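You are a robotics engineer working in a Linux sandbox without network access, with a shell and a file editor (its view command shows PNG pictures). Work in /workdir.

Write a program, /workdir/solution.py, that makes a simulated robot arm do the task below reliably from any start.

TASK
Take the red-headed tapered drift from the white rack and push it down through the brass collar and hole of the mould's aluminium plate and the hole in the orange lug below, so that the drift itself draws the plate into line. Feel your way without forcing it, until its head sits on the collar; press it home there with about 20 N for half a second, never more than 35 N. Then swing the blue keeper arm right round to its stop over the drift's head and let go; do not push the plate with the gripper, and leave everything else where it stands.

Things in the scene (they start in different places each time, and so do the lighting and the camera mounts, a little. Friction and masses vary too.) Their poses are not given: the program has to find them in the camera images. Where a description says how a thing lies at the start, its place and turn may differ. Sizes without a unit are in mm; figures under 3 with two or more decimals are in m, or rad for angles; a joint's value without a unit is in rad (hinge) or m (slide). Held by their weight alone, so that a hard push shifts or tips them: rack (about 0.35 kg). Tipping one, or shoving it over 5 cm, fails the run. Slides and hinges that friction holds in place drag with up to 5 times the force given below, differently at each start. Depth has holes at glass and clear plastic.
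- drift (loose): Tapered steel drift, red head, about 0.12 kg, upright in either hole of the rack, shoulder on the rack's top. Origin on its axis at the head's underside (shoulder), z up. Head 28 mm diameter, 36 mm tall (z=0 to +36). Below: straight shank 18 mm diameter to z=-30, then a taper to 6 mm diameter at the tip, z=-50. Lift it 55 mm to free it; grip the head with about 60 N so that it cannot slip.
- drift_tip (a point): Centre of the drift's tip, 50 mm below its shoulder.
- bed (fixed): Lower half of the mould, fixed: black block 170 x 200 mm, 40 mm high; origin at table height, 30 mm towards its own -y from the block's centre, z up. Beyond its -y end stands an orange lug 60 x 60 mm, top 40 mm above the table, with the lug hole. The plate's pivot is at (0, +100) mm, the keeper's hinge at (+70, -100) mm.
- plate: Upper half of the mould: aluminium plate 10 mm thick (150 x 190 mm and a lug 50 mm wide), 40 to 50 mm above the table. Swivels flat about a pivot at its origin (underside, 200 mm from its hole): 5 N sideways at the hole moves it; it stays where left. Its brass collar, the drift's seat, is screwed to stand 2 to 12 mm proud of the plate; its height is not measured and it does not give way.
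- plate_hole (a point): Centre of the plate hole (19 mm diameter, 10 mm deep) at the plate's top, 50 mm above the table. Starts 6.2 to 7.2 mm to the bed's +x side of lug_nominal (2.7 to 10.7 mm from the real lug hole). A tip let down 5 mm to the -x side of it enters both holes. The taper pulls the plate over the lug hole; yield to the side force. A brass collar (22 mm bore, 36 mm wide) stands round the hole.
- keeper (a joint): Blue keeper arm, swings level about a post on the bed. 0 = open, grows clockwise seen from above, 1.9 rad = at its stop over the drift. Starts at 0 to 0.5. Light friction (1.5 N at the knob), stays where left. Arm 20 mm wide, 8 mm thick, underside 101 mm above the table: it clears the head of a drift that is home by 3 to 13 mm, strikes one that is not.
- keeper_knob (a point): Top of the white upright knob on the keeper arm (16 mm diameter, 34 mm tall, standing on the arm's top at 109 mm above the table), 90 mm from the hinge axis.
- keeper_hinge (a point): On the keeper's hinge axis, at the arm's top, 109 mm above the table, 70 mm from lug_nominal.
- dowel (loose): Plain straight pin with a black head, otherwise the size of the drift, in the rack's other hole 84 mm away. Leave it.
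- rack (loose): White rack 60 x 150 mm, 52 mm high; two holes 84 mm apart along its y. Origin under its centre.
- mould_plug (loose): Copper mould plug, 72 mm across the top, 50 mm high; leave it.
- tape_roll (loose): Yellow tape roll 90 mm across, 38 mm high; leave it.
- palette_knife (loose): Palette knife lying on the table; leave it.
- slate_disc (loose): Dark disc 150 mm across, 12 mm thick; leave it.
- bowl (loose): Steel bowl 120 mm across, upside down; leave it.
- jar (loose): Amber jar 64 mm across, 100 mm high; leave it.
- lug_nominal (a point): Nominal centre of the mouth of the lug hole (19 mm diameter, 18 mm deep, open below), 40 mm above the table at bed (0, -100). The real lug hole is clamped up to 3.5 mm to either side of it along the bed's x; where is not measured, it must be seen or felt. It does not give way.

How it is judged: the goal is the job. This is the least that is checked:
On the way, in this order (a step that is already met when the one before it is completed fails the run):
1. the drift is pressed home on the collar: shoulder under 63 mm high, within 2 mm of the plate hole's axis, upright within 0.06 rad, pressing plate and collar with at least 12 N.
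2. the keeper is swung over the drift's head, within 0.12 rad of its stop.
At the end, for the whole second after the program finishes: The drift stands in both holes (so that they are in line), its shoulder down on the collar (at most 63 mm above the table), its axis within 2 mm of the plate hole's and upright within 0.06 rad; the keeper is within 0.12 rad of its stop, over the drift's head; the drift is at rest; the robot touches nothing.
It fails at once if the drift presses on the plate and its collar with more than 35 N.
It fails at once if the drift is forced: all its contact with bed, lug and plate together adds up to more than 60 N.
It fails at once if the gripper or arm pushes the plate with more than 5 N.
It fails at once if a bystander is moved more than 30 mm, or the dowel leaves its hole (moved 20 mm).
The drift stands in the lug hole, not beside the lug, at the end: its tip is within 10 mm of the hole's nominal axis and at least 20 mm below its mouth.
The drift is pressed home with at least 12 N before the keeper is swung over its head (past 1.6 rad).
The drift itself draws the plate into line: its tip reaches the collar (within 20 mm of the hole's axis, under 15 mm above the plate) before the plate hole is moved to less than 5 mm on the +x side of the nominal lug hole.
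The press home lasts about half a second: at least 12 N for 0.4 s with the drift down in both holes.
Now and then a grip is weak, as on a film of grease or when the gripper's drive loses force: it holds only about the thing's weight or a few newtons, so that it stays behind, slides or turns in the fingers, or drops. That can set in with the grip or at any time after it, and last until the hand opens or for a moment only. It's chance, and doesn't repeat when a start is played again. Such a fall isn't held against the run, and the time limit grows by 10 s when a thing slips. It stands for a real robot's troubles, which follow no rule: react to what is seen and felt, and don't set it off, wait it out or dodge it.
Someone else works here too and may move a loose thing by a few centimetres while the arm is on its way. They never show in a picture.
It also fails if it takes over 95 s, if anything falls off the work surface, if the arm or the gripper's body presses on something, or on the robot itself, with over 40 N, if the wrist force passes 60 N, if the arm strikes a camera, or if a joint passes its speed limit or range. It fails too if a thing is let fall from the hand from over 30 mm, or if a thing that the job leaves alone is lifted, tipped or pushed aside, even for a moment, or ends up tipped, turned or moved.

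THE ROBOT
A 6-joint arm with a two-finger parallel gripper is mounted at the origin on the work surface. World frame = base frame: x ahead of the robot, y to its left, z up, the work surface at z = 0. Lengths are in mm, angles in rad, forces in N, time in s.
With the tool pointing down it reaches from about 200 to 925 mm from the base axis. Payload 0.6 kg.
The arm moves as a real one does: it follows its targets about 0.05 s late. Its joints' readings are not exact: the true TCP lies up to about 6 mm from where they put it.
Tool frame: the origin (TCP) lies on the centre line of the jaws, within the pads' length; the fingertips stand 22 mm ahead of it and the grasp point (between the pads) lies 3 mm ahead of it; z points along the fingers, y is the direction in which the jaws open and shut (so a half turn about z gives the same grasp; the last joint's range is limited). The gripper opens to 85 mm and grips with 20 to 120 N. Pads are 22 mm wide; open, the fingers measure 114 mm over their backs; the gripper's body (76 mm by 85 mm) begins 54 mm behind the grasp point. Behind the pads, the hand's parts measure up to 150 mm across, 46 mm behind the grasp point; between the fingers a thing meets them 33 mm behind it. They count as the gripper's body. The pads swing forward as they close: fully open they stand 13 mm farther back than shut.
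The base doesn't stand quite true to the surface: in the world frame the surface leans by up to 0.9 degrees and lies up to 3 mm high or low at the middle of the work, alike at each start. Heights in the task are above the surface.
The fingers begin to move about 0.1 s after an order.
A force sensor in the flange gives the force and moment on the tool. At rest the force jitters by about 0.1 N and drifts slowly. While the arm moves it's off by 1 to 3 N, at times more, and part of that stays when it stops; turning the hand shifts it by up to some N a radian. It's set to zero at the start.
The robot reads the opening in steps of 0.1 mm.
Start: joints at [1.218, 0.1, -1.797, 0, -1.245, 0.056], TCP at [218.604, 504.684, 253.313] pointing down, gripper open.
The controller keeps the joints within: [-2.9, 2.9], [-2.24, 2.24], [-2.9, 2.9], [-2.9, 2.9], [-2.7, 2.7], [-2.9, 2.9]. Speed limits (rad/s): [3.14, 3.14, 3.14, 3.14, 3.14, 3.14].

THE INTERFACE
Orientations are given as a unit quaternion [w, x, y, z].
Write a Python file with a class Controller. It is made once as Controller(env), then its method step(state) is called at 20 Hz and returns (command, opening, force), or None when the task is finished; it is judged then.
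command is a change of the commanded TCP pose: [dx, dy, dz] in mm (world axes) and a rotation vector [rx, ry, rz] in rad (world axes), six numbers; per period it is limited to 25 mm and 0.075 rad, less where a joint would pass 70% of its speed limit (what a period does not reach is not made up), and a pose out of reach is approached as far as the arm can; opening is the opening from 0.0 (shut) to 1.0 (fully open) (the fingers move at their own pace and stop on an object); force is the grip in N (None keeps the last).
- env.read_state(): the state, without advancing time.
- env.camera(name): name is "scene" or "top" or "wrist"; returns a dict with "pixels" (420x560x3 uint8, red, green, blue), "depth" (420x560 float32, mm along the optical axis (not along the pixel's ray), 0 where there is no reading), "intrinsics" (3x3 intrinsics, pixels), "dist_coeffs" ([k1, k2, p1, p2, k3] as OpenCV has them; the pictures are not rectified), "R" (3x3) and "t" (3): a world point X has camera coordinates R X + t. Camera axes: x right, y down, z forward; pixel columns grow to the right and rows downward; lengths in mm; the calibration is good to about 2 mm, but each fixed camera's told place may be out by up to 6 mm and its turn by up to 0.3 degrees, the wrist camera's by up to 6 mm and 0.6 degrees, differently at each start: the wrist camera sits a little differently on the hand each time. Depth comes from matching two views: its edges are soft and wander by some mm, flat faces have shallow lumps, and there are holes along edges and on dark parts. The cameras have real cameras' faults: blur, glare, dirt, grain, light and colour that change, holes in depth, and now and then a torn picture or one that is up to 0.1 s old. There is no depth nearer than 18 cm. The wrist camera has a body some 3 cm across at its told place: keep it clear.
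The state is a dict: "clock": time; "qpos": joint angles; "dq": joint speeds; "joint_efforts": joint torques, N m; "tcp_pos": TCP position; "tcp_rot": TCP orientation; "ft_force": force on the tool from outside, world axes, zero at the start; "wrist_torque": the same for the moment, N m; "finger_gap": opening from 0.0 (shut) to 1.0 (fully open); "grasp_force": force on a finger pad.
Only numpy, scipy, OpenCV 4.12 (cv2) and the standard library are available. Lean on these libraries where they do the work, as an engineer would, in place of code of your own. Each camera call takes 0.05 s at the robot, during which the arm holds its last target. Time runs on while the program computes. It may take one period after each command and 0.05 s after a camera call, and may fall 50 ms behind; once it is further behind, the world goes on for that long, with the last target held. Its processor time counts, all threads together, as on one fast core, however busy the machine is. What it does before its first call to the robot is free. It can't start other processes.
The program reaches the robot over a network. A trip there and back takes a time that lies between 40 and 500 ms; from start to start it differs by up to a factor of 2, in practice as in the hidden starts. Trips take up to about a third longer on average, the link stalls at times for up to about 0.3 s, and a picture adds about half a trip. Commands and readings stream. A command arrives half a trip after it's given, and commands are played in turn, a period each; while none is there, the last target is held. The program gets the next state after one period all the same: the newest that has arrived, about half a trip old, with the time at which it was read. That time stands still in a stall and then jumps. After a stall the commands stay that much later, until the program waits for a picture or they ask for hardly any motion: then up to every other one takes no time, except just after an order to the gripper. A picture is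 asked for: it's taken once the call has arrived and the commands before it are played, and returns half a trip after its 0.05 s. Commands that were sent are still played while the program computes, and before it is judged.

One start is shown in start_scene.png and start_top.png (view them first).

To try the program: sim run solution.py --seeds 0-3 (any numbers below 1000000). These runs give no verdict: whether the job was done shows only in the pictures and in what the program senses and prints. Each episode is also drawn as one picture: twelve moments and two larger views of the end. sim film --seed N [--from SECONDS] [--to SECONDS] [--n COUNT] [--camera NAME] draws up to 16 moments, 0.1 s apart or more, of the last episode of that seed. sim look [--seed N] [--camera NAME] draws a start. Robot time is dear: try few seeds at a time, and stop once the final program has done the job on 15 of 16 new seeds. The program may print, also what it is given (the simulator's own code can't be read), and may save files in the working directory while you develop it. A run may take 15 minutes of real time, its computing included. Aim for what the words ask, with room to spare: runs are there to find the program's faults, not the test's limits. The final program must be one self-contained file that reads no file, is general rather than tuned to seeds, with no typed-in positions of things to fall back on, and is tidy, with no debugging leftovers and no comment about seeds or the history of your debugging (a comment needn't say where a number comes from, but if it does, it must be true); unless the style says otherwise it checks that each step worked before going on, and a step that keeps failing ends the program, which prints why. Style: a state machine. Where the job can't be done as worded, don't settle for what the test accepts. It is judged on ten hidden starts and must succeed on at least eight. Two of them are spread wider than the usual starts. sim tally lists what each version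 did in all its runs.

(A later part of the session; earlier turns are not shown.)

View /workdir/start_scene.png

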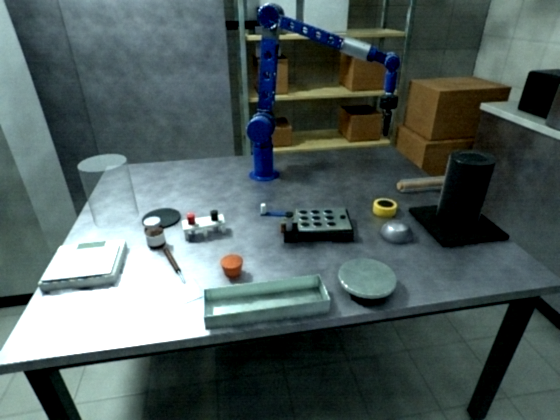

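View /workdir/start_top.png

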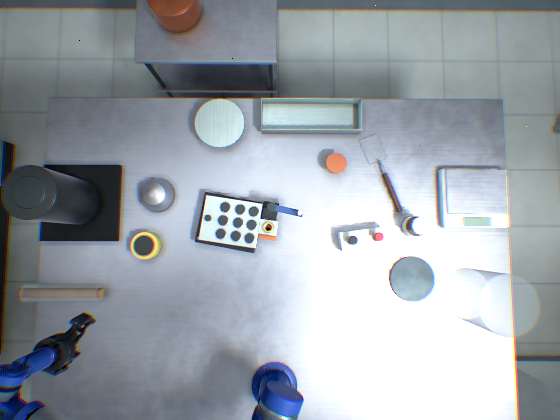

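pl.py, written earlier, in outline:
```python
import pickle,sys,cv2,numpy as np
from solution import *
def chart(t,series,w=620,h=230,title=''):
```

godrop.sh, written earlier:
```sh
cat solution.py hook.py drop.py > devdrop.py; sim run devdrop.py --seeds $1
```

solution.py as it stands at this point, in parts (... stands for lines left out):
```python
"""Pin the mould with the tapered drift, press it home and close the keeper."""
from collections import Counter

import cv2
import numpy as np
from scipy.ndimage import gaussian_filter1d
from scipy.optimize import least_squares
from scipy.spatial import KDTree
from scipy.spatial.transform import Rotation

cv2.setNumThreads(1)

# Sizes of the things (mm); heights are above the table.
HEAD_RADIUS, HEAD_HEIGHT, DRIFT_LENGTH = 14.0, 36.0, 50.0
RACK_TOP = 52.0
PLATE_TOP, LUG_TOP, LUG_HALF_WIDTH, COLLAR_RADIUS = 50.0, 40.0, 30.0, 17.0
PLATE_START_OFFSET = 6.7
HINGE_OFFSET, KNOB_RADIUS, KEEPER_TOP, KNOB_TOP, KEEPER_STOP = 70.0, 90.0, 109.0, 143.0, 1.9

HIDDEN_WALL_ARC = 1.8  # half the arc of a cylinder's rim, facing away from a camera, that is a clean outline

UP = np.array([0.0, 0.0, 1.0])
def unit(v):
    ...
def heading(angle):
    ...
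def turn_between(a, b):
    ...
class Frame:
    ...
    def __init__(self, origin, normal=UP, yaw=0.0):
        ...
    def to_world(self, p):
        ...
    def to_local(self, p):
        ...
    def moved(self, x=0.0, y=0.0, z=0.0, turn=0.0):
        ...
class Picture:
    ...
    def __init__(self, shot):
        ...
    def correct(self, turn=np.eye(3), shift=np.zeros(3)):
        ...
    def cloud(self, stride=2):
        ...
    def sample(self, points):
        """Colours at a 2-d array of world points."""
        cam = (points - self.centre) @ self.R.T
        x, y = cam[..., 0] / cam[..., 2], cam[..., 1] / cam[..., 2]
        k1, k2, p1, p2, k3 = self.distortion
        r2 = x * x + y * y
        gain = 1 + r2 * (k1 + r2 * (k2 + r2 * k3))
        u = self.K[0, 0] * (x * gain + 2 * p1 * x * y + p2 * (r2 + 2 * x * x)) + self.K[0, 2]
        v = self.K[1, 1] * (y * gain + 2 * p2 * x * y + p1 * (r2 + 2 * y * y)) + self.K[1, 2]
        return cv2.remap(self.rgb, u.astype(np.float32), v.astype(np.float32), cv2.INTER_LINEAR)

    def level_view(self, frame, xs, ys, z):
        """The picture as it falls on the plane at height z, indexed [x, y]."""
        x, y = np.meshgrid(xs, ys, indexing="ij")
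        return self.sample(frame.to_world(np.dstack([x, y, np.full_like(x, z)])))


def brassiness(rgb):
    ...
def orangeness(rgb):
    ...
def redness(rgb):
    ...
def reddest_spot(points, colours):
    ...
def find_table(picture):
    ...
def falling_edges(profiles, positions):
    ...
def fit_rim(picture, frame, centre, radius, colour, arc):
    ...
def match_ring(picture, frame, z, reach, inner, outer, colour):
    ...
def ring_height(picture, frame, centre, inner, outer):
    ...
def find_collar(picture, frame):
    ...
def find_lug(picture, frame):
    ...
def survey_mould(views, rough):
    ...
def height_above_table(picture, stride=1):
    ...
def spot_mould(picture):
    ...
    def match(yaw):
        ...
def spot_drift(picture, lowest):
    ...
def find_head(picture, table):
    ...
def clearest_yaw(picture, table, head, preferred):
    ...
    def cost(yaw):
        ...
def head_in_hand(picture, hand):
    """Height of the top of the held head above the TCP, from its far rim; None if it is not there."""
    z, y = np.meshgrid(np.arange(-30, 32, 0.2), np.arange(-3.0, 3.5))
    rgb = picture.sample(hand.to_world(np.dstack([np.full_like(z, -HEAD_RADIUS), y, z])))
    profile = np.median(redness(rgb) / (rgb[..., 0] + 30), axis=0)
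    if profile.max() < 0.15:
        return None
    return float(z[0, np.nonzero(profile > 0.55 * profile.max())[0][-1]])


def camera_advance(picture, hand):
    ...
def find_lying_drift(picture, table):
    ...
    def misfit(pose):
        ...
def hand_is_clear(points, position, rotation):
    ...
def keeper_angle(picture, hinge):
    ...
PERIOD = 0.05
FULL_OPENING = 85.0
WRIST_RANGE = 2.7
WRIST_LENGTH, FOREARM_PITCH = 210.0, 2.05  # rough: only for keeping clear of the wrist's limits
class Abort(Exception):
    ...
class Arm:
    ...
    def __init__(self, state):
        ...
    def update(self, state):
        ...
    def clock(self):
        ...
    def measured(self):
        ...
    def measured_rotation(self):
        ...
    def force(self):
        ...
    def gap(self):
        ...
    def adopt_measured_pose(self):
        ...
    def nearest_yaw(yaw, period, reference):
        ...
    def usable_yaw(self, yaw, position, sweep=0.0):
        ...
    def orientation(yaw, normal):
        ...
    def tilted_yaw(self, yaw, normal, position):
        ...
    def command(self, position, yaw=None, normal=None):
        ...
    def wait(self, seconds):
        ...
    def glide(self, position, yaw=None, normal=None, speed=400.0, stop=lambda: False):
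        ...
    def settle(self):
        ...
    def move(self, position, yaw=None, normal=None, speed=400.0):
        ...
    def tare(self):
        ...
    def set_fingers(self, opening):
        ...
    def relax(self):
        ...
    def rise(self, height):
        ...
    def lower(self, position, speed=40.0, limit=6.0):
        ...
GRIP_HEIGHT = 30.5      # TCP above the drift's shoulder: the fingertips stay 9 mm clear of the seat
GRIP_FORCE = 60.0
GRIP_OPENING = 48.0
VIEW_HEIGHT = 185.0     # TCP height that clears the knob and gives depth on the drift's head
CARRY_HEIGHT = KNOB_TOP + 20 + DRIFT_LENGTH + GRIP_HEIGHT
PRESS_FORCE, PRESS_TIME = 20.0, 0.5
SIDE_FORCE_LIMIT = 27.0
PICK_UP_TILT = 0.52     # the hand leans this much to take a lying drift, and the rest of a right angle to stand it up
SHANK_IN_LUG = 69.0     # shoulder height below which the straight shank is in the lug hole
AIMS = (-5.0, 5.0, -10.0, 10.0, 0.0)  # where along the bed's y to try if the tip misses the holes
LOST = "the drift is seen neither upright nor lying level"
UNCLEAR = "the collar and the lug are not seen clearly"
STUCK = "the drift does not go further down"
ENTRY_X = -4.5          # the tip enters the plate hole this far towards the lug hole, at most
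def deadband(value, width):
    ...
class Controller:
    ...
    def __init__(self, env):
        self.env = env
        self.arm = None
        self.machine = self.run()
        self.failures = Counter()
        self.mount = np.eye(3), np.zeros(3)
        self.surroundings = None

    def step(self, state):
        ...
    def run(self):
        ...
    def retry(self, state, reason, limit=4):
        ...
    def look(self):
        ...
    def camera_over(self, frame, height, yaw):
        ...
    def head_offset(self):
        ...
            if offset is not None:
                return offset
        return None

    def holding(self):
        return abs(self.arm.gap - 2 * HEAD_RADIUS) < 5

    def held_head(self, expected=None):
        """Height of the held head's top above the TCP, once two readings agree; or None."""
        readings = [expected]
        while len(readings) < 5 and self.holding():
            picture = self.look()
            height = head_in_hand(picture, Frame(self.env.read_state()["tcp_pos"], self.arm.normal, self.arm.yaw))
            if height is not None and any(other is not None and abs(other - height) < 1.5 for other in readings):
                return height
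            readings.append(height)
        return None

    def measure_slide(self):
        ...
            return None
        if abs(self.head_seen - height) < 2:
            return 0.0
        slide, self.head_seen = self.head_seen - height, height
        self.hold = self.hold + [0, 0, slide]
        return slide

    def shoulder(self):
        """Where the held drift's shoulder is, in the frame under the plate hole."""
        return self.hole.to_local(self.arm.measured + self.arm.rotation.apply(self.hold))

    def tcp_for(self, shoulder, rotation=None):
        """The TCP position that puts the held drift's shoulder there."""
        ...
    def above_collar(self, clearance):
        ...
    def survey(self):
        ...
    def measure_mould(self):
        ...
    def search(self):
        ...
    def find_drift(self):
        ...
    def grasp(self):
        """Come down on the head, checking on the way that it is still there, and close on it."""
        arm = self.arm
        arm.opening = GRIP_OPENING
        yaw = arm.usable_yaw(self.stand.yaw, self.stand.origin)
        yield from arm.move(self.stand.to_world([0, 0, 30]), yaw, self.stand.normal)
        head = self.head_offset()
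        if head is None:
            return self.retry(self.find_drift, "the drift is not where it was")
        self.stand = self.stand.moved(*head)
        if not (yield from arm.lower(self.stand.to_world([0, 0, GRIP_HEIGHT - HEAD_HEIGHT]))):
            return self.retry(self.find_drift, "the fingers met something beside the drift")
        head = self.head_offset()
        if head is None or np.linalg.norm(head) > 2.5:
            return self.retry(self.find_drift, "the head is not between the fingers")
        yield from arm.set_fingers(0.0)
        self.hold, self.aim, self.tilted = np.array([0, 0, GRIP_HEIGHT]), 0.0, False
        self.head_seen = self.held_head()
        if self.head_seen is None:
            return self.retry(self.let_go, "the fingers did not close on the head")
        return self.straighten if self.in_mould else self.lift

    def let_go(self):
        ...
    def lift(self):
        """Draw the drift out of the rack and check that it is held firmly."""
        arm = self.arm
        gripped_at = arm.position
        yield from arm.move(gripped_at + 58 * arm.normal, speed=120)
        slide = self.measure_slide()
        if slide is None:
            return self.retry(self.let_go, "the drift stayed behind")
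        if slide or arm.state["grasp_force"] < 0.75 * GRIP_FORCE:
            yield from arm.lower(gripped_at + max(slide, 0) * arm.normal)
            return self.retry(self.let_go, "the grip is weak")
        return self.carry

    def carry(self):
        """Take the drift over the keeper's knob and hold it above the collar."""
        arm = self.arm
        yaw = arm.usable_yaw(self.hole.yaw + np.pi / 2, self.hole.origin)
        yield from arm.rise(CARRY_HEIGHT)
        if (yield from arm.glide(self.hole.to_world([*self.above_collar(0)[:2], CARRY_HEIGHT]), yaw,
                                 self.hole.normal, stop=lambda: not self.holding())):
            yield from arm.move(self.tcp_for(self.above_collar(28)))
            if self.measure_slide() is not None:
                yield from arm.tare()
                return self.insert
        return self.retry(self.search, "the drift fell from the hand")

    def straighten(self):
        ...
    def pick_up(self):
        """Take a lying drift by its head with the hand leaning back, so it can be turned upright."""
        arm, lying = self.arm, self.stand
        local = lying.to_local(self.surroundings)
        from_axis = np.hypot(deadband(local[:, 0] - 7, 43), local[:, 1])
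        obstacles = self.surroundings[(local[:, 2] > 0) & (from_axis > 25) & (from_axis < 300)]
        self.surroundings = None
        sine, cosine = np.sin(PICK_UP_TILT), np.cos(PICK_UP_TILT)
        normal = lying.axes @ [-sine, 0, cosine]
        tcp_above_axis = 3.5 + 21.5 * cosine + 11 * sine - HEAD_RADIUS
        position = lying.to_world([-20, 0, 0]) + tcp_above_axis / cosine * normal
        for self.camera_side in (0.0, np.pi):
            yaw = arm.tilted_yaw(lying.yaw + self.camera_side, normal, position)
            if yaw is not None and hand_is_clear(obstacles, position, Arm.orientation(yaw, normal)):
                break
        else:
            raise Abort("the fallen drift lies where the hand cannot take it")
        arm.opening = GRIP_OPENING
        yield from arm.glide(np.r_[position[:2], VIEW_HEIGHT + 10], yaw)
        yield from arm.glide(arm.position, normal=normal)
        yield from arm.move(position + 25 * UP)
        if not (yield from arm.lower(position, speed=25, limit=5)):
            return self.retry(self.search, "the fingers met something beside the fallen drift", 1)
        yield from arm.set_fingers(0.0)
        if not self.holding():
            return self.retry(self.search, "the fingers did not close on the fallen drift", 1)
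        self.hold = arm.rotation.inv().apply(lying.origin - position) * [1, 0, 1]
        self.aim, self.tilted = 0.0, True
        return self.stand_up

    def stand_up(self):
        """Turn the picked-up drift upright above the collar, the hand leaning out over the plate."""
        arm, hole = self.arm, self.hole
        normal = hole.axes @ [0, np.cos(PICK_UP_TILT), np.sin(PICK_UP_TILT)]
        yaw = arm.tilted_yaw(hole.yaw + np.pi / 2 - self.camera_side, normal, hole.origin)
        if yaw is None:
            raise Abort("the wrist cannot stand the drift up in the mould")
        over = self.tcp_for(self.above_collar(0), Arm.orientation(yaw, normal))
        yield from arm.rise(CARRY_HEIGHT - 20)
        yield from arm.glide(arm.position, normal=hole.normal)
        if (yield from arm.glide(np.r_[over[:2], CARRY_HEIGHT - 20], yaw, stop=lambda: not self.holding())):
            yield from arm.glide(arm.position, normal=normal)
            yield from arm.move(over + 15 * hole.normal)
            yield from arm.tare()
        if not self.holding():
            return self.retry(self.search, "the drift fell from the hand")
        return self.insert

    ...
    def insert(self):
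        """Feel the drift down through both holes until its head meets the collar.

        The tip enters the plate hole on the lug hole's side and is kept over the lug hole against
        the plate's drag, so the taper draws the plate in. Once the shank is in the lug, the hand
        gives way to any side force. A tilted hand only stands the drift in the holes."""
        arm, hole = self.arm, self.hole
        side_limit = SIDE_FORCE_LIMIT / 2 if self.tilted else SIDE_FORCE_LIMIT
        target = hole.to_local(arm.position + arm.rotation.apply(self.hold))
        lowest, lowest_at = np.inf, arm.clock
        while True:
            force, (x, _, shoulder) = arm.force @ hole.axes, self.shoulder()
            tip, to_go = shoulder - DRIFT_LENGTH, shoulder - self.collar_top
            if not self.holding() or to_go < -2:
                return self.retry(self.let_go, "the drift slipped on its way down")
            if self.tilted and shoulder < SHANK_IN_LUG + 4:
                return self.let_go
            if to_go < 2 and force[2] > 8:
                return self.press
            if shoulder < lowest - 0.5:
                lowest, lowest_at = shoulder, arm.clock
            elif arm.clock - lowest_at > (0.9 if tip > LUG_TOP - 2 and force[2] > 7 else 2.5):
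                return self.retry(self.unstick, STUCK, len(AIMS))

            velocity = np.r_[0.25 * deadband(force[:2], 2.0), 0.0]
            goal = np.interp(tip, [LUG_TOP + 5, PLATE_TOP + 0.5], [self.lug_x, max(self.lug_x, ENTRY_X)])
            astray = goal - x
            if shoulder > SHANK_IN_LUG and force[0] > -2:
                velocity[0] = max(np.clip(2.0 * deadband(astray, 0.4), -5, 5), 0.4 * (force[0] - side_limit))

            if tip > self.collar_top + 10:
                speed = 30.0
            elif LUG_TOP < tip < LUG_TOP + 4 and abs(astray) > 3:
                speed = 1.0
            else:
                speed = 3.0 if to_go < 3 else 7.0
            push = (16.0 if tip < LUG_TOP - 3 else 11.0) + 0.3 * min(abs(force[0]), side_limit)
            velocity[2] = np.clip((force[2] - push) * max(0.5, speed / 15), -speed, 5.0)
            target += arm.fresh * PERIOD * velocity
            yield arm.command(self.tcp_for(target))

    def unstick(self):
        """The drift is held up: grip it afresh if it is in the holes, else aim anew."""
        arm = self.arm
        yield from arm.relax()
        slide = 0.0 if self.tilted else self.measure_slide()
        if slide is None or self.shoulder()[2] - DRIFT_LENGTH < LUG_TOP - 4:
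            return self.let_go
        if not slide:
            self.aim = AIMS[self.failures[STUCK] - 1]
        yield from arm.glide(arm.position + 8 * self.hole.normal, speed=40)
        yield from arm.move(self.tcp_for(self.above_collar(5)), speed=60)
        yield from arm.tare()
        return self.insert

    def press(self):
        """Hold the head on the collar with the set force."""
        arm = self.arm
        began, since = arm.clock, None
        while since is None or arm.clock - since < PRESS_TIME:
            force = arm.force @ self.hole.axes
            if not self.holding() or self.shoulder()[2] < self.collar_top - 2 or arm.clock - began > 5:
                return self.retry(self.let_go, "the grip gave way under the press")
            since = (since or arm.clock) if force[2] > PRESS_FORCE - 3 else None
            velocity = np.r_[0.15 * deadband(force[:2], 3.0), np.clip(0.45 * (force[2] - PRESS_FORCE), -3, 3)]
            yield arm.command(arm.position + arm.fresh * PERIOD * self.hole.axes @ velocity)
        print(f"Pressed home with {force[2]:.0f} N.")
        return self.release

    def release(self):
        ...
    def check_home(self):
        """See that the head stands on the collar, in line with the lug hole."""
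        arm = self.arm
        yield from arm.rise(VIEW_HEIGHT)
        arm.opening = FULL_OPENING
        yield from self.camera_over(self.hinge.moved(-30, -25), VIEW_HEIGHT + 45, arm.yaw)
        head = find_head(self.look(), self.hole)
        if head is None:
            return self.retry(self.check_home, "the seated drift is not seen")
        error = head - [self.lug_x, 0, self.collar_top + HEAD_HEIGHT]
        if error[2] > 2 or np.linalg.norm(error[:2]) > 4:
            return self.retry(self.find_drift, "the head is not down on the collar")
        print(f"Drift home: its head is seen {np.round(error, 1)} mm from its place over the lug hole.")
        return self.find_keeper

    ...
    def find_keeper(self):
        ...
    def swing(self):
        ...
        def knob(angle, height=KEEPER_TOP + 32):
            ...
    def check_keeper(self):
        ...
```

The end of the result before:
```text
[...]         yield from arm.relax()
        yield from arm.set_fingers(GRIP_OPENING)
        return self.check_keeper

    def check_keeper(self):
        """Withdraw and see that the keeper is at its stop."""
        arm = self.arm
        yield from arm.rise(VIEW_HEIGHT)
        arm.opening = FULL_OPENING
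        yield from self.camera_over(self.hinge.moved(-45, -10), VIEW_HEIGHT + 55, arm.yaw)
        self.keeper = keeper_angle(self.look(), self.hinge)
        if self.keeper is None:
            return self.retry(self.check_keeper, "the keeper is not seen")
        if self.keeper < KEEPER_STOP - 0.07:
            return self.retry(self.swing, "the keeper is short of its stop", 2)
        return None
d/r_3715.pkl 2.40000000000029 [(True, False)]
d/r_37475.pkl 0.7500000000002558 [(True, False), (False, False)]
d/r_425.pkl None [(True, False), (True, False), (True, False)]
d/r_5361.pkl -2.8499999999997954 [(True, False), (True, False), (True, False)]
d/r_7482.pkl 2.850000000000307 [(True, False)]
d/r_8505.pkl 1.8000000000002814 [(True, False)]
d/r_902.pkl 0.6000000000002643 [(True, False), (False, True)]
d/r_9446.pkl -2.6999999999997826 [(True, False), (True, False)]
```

```bash
cd /workdir; python3 - <<'E'
s=open('solution.py').read()
def rep(a,b):
    global s
    assert a in s,a
    s=s.replace(a,b,1)
def between(a,b,new):
    global s
    i=s.index(a); j=s.index(b,i); s=s[:i]+new+s[j:]
between("        cam = (points - self.centre)","    def level_view",'''        local = ((points - self.centre) @ self.R.T).reshape(-1, 3)
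        pixels = cv2.projectPoints(local, np.zeros(3), np.zeros(3), self.K, self.distortion)[0]
        return cv2.remap(self.rgb, pixels.reshape(*points.shape[:2], 2).astype(np.float32), None, cv2.INTER_LINEAR)

''')
rep("profile > 0.55 * profile.max()","profile > 0.4 * profile.max()")
between("    def held_head","    def shoulder",'''    def held_head(self, expected):
        """Height of the held head's top above the TCP: as expected, unless two pictures agree on another."""
        readings = [expected]
        for _ in range(4):
            picture = self.look()
            height = head_in_hand(picture, Frame(self.env.read_state()["tcp_pos"], self.arm.normal, self.arm.yaw))
            if height is not None:
                if any(abs(other - height) < 1.5 for other in readings):
                    return height
                readings.append(height)
        return expected

    def measure_slide(self):
        """How far the drift has slid down in the fingers since it was last seen."""
        slide = self.head_seen - self.held_head(self.head_seen) if self.holding() else 0.0
        if abs(slide) < 2:
            return 0.0
        self.head_seen -= slide
        self.hold = self.hold + [0, 0, slide]
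        return slide

''')
rep('''        self.head_seen = self.held_head()
        if self.head_seen is None:
            return self.retry(self.let_go, "the fingers did not close on the head")
''','''        if not self.holding():
            return self.retry(self.let_go, "the fingers did not close on the head")
        self.head_seen = self.held_head(HEAD_HEIGHT - GRIP_HEIGHT)
''')
rep('''        if slide is None:
            return self.retry(self.let_go, "the drift stayed''','''        if not self.holding():
            return self.retry(self.let_go, "the drift stayed''')
rep('''            if self.measure_slide() is not None:
                yield from arm.tare()
                return self.insert
        return self.retry(self.search, "the drift fell from the hand")
''','''            self.measure_slide()
            yield from arm.tare()
        if not self.holding():
            return self.retry(self.search, "the drift fell from the hand")
        return self.insert
''')
rep("if slide is None or self.shoulder()","if not self.holding() or self.shoulder()")
rep("if to_go < 2 and force[2] > 8:","if to_go < 3.5 and force[2] > 8:")
rep("if error[2] > 2 or","if error[2] > 3 or")
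rep('''        for self.camera_side in (0.0, np.pi):
            yaw = arm.tilted_yaw(lying.yaw + self.camera_side, normal, position)
            if yaw is not None and hand_is_clear(obstacles, position, Arm.orientation(yaw, normal)):
                break''','''        for side in (0.0, np.pi):
            yaw = arm.tilted_yaw(lying.yaw + side, normal, position)
            if yaw is not None and hand_is_clear(obstacles, position, Arm.orientation(yaw, normal)):
                self.camera_side = side
                break''')
rep('''        self.mount = np.eye(3), np.zeros(3)
        self.surroundings = None
''','''        # Measured once:
        self.mount = np.eye(3), np.zeros(3)         # correction of the wrist camera's told pose
        self.camera_offset = self.parking = None    # the camera's place on the hand; the start pose
        self.hole = self.hinge = None               # frames under the plate hole (as it starts) and the hinge
        self.collar_top = self.lug_x = None         # in the first of these frames
        # Kept up to date:
        self.drift = self.stand = None              # the loose drift's rough place and its exact frame
        self.in_mould = False
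        self.surroundings = None                    # points of what stands round a fallen drift
        self.hold = self.head_seen = None           # the held drift's shoulder in tool axes; its head's last reading
        self.tilted, self.camera_side = False, 0.0  # how a fallen drift was picked up
        self.aim = 0.0                              # the tip's offset along the bed's y
        self.keeper = None
''')
rep("cv2.setNumThreads(1)\n\n","cv2.setNumThreads(1)\n\n# ---------------------------------------------------------------- seeing\n\n")
rep("PLATE_TOP, LUG_TOP, LUG_HALF_WIDTH, COLLAR_RADIUS = 50.0, 40.0, 30.0, 17.0","PLATE_TOP, LUG_TOP, LUG_HALF_WIDTH = 50.0, 40.0, 30.0\nCOLLAR_RADIUS = 17.0  # of its top face, as the pictures show it")
rep('"""Pin the mould with the tapered drift, press it home and close the keeper."""','''"""Pin the mould with the tapered drift, press it home and close the keeper.

States when all goes well:
    survey > measure_mould > find_drift > grasp > lift > carry > insert > press > release
    > check_home > find_keeper > swing > check_keeper
After a failed check: let_go, straighten and unstick (a fresh grip or aim), and search, pick_up
and stand_up (a fallen drift).
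"""''')
open('solution.py','w').write(s)
E
cat > drop.py <<'E'

_C2=Controller
class Controller(_C2):
    """test only: opens the fingers once during insertion"""
    n=0; when=None
    def step(s,st):
        r=_C2.step(s,st)
        if r is None: return r
        if s.when is None and s.hole is not None:
            import os; c=open('/workdir/cnt').read().split(); s.when=float(c[0]); open('/workdir/cnt','w').write(' '.join(c[1:]+c[:1])); print('test release at tip',s.when)
        if (s._name()=='insert' and s.shoulder()[2]-50<s.when) or s.n:
            s.n+=1
            if s.n<6: return r[0],0.42,r[2]
        return r
E
echo "70 52 41" > cnt; bash godrop.sh 27-29 | grep -v drawn
```

```text
seed 27: ran (50.43 s, 0.4 s of it while the program computed)
  peaks (forces smoothed over 0.04 s; joint_speed as a share of its limit): {'wrist_N': 44.47, 'joint_speed': 0.43}
  printed:
    test release at tip 52.0
    23.5 s: the drift slipped on its way down; going to 'let_go'.
    29.6 s: the fingers met something beside the drift; going to 'find_drift'.
    34.7 s: the fingers met something beside the drift; going to 'find_drift'.
    39.6 s: the fingers met something beside the drift; going to 'find_drift'.
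    44.3 s: the fingers met something beside the drift; going to 'find_drift'.
    Gave up in state 'grasp': the fingers met something beside the drift.
    survey@0.0 measure_mould@0.1 find_drift@8.2 grasp@10.5 lift@14.4 carry@15.8 insert@19.5 let_go@23.5 find_drift@24.9 grasp@26.1 find_drift@29.6 grasp@31.3 find_drift@34.7 grasp@36.4 find_drift@39.6 grasp@41.2 find_drift@44.3 grasp@46.1 end@49.0
    id 15693 collar 59.8 lug -6.8
seed 28: ran (60.83 s, 0.37 s of it while the program computed)
  peaks (forces smoothed over 0.04 s; joint_speed as a share of its limit): {'wrist_N': 22.17, 'joint_speed': 0.43}
  printed:
    test release at tip 41.0
    23.9 s: the drift slipped on its way down; going to 'let_go'.
    35.6 s: the grip gave way under the press; going to 'let_go'.
    Pressed home with 20 N.
    Drift home: its head is seen [-0.3 -0.4 -0.1] mm from its place over the lug hole.
    Done: the keeper is over the drift, at 1.90 rad.
    survey@0.0 measure_mould@0.1 find_drift@7.7 grasp@10.1 lift@13.8 carry@15.1 insert@18.9 let_go@23.9 find_drift@25.1 grasp@26.4 straighten@30.2 insert@31.1 press@35.0 let_go@35.6 find_drift@36.9 grasp@38.4 insert@42.3 press@43.2 release@44.4 check_home@45.2 find_keeper@47.2 swing@47.4 check_keeper@57.8 end@59.3
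    id 8949 collar 51.9 lug -6.4
seed 29: ran (66.97 s, 0.37 s of it while the program computed)
  peaks (forces smoothed over 0.04 s; joint_speed as a share of its limit): {'wrist_N': 20.22, 'joint_speed': 0.43}
  printed:
    test release at tip 70.0
    20.6 s: the drift slipped on its way down; going to 'let_go'.
    Pressed home with 18 N.
    34.7 s: the head is not down on the collar; going to 'find_drift'.
    40.4 s: the fingers met something beside the drift; going to 'find_drift'.
    46.8 s: the fingers met something beside the drift; going to 'find_drift'.
    53.0 s: the fingers met something beside the drift; going to 'find_drift'.
    59.2 s: the fingers met something beside the drift; going to 'find_drift'.
    Gave up in state 'grasp': the fingers met something beside the drift.
    survey@0.0 measure_mould@0.1 find_drift@8.1 grasp@10.8 lift@14.7 carry@16.0 insert@19.8 let_go@20.6 find_drift@22.0 grasp@23.3 insert@27.3 press@31.1 release@32.0 check_home@32.8 find_drift@34.7 grasp@35.9 find_drift@40.4 grasp@42.2 find_drift@46.8 grasp@48.4 find_drift@53.0 grasp@54.7 find_drift@59.2 grasp@60.9 end@65.6
    id 1615 collar 52.2 lug -3.5
3 run
```

```bash
cd /workdir; python3 - <<'E'
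from pl import *
np.set_printoptions(precision=2,suppress=True)
rows=[]
for i in (15693,8949,1615):
    sh,log,k=load(i); H=Frame(*k['hole']); ims=[]; print(i,k['lug_x'],k['collar_top'])
    for n,s,raw,st in sh[11:]:
        if s in('find_drift','grasp','check_home') and st['clock']>21 and len(ims)<7:
            p=Picture(raw).correct(*k['mount'])
            if s!='grasp': print(s,st['clock'],find_head(p,H))
            im=cv2.resize(raw['pixels'][130:350,190:390,::-1],None,fx=1.5,fy=1.5); cv2.putText(im,'%s %.1f'%(s,st['clock']),(5,15),0,.55,(0,255,0),2); ims.append(im)
    while len(ims)<7: ims.append(ims[0]*0)
    rows.append(np.hstack(ims))
cv2.imwrite('z.png',np.vstack(rows))
rows=[]
for i,a,b in ((15693,22,35),(8949,23,37),(1615,25,41)):
    sh,log,k=load(i); H=Frame(*k['hole']); L=[l for l in log if a<l[1]['clock']<b]
    t=np.array([l[1]['clock'] for l in L]); F=np.array([l[1]['ft_force']-l[3] for l in L])@H.axes
    P=H.to_local([l[1]['tcp_pos'] for l in L])
    rows.append(np.hstack([chart(t,F.T,title=f'{i} F'),chart(t,[np.clip(P[:,0]-k['lug_x'],-20,20),np.clip(P[:,1],-20,20),np.minimum(P[:,2]-GRIP_HEIGHT-k['collar_top'],40)]),chart(t,[np.array([l[1]['finger_gap']*85 for l in L]),np.array([l[1]['grasp_force'] for l in L])])]))
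cv2.imwrite('m.png',np.vstack(rows))
E
```

View /workdir/z.png

View /workdir/m.png

```text
15693 -6.831799277963732 59.79803170876043
find_drift 26.1167 [ 14.73  -2.05 112.21]
find_drift 31.2667 [ 14.93  -2.66 111.96]
find_drift 36.4417 [ 14.95  -2.52 112.43]
find_drift 41.225 [ 14.89  -2.58 112.65]
8949 -6.367130577340276 51.939458212398264
find_drift 26.4083 [ -1.18  -1.59 107.51]
find_drift 38.3583 [-6.65 -0.53 87.65]
1615 -3.5340383065887124 52.19133718733396
find_drift 23.2667 [  8.85  -0.02 104.83]
check_home 34.7 [ 1.26 -0.58 89.49]
find_drift 35.9083 [ 2.73 -0.33 90.03]
```

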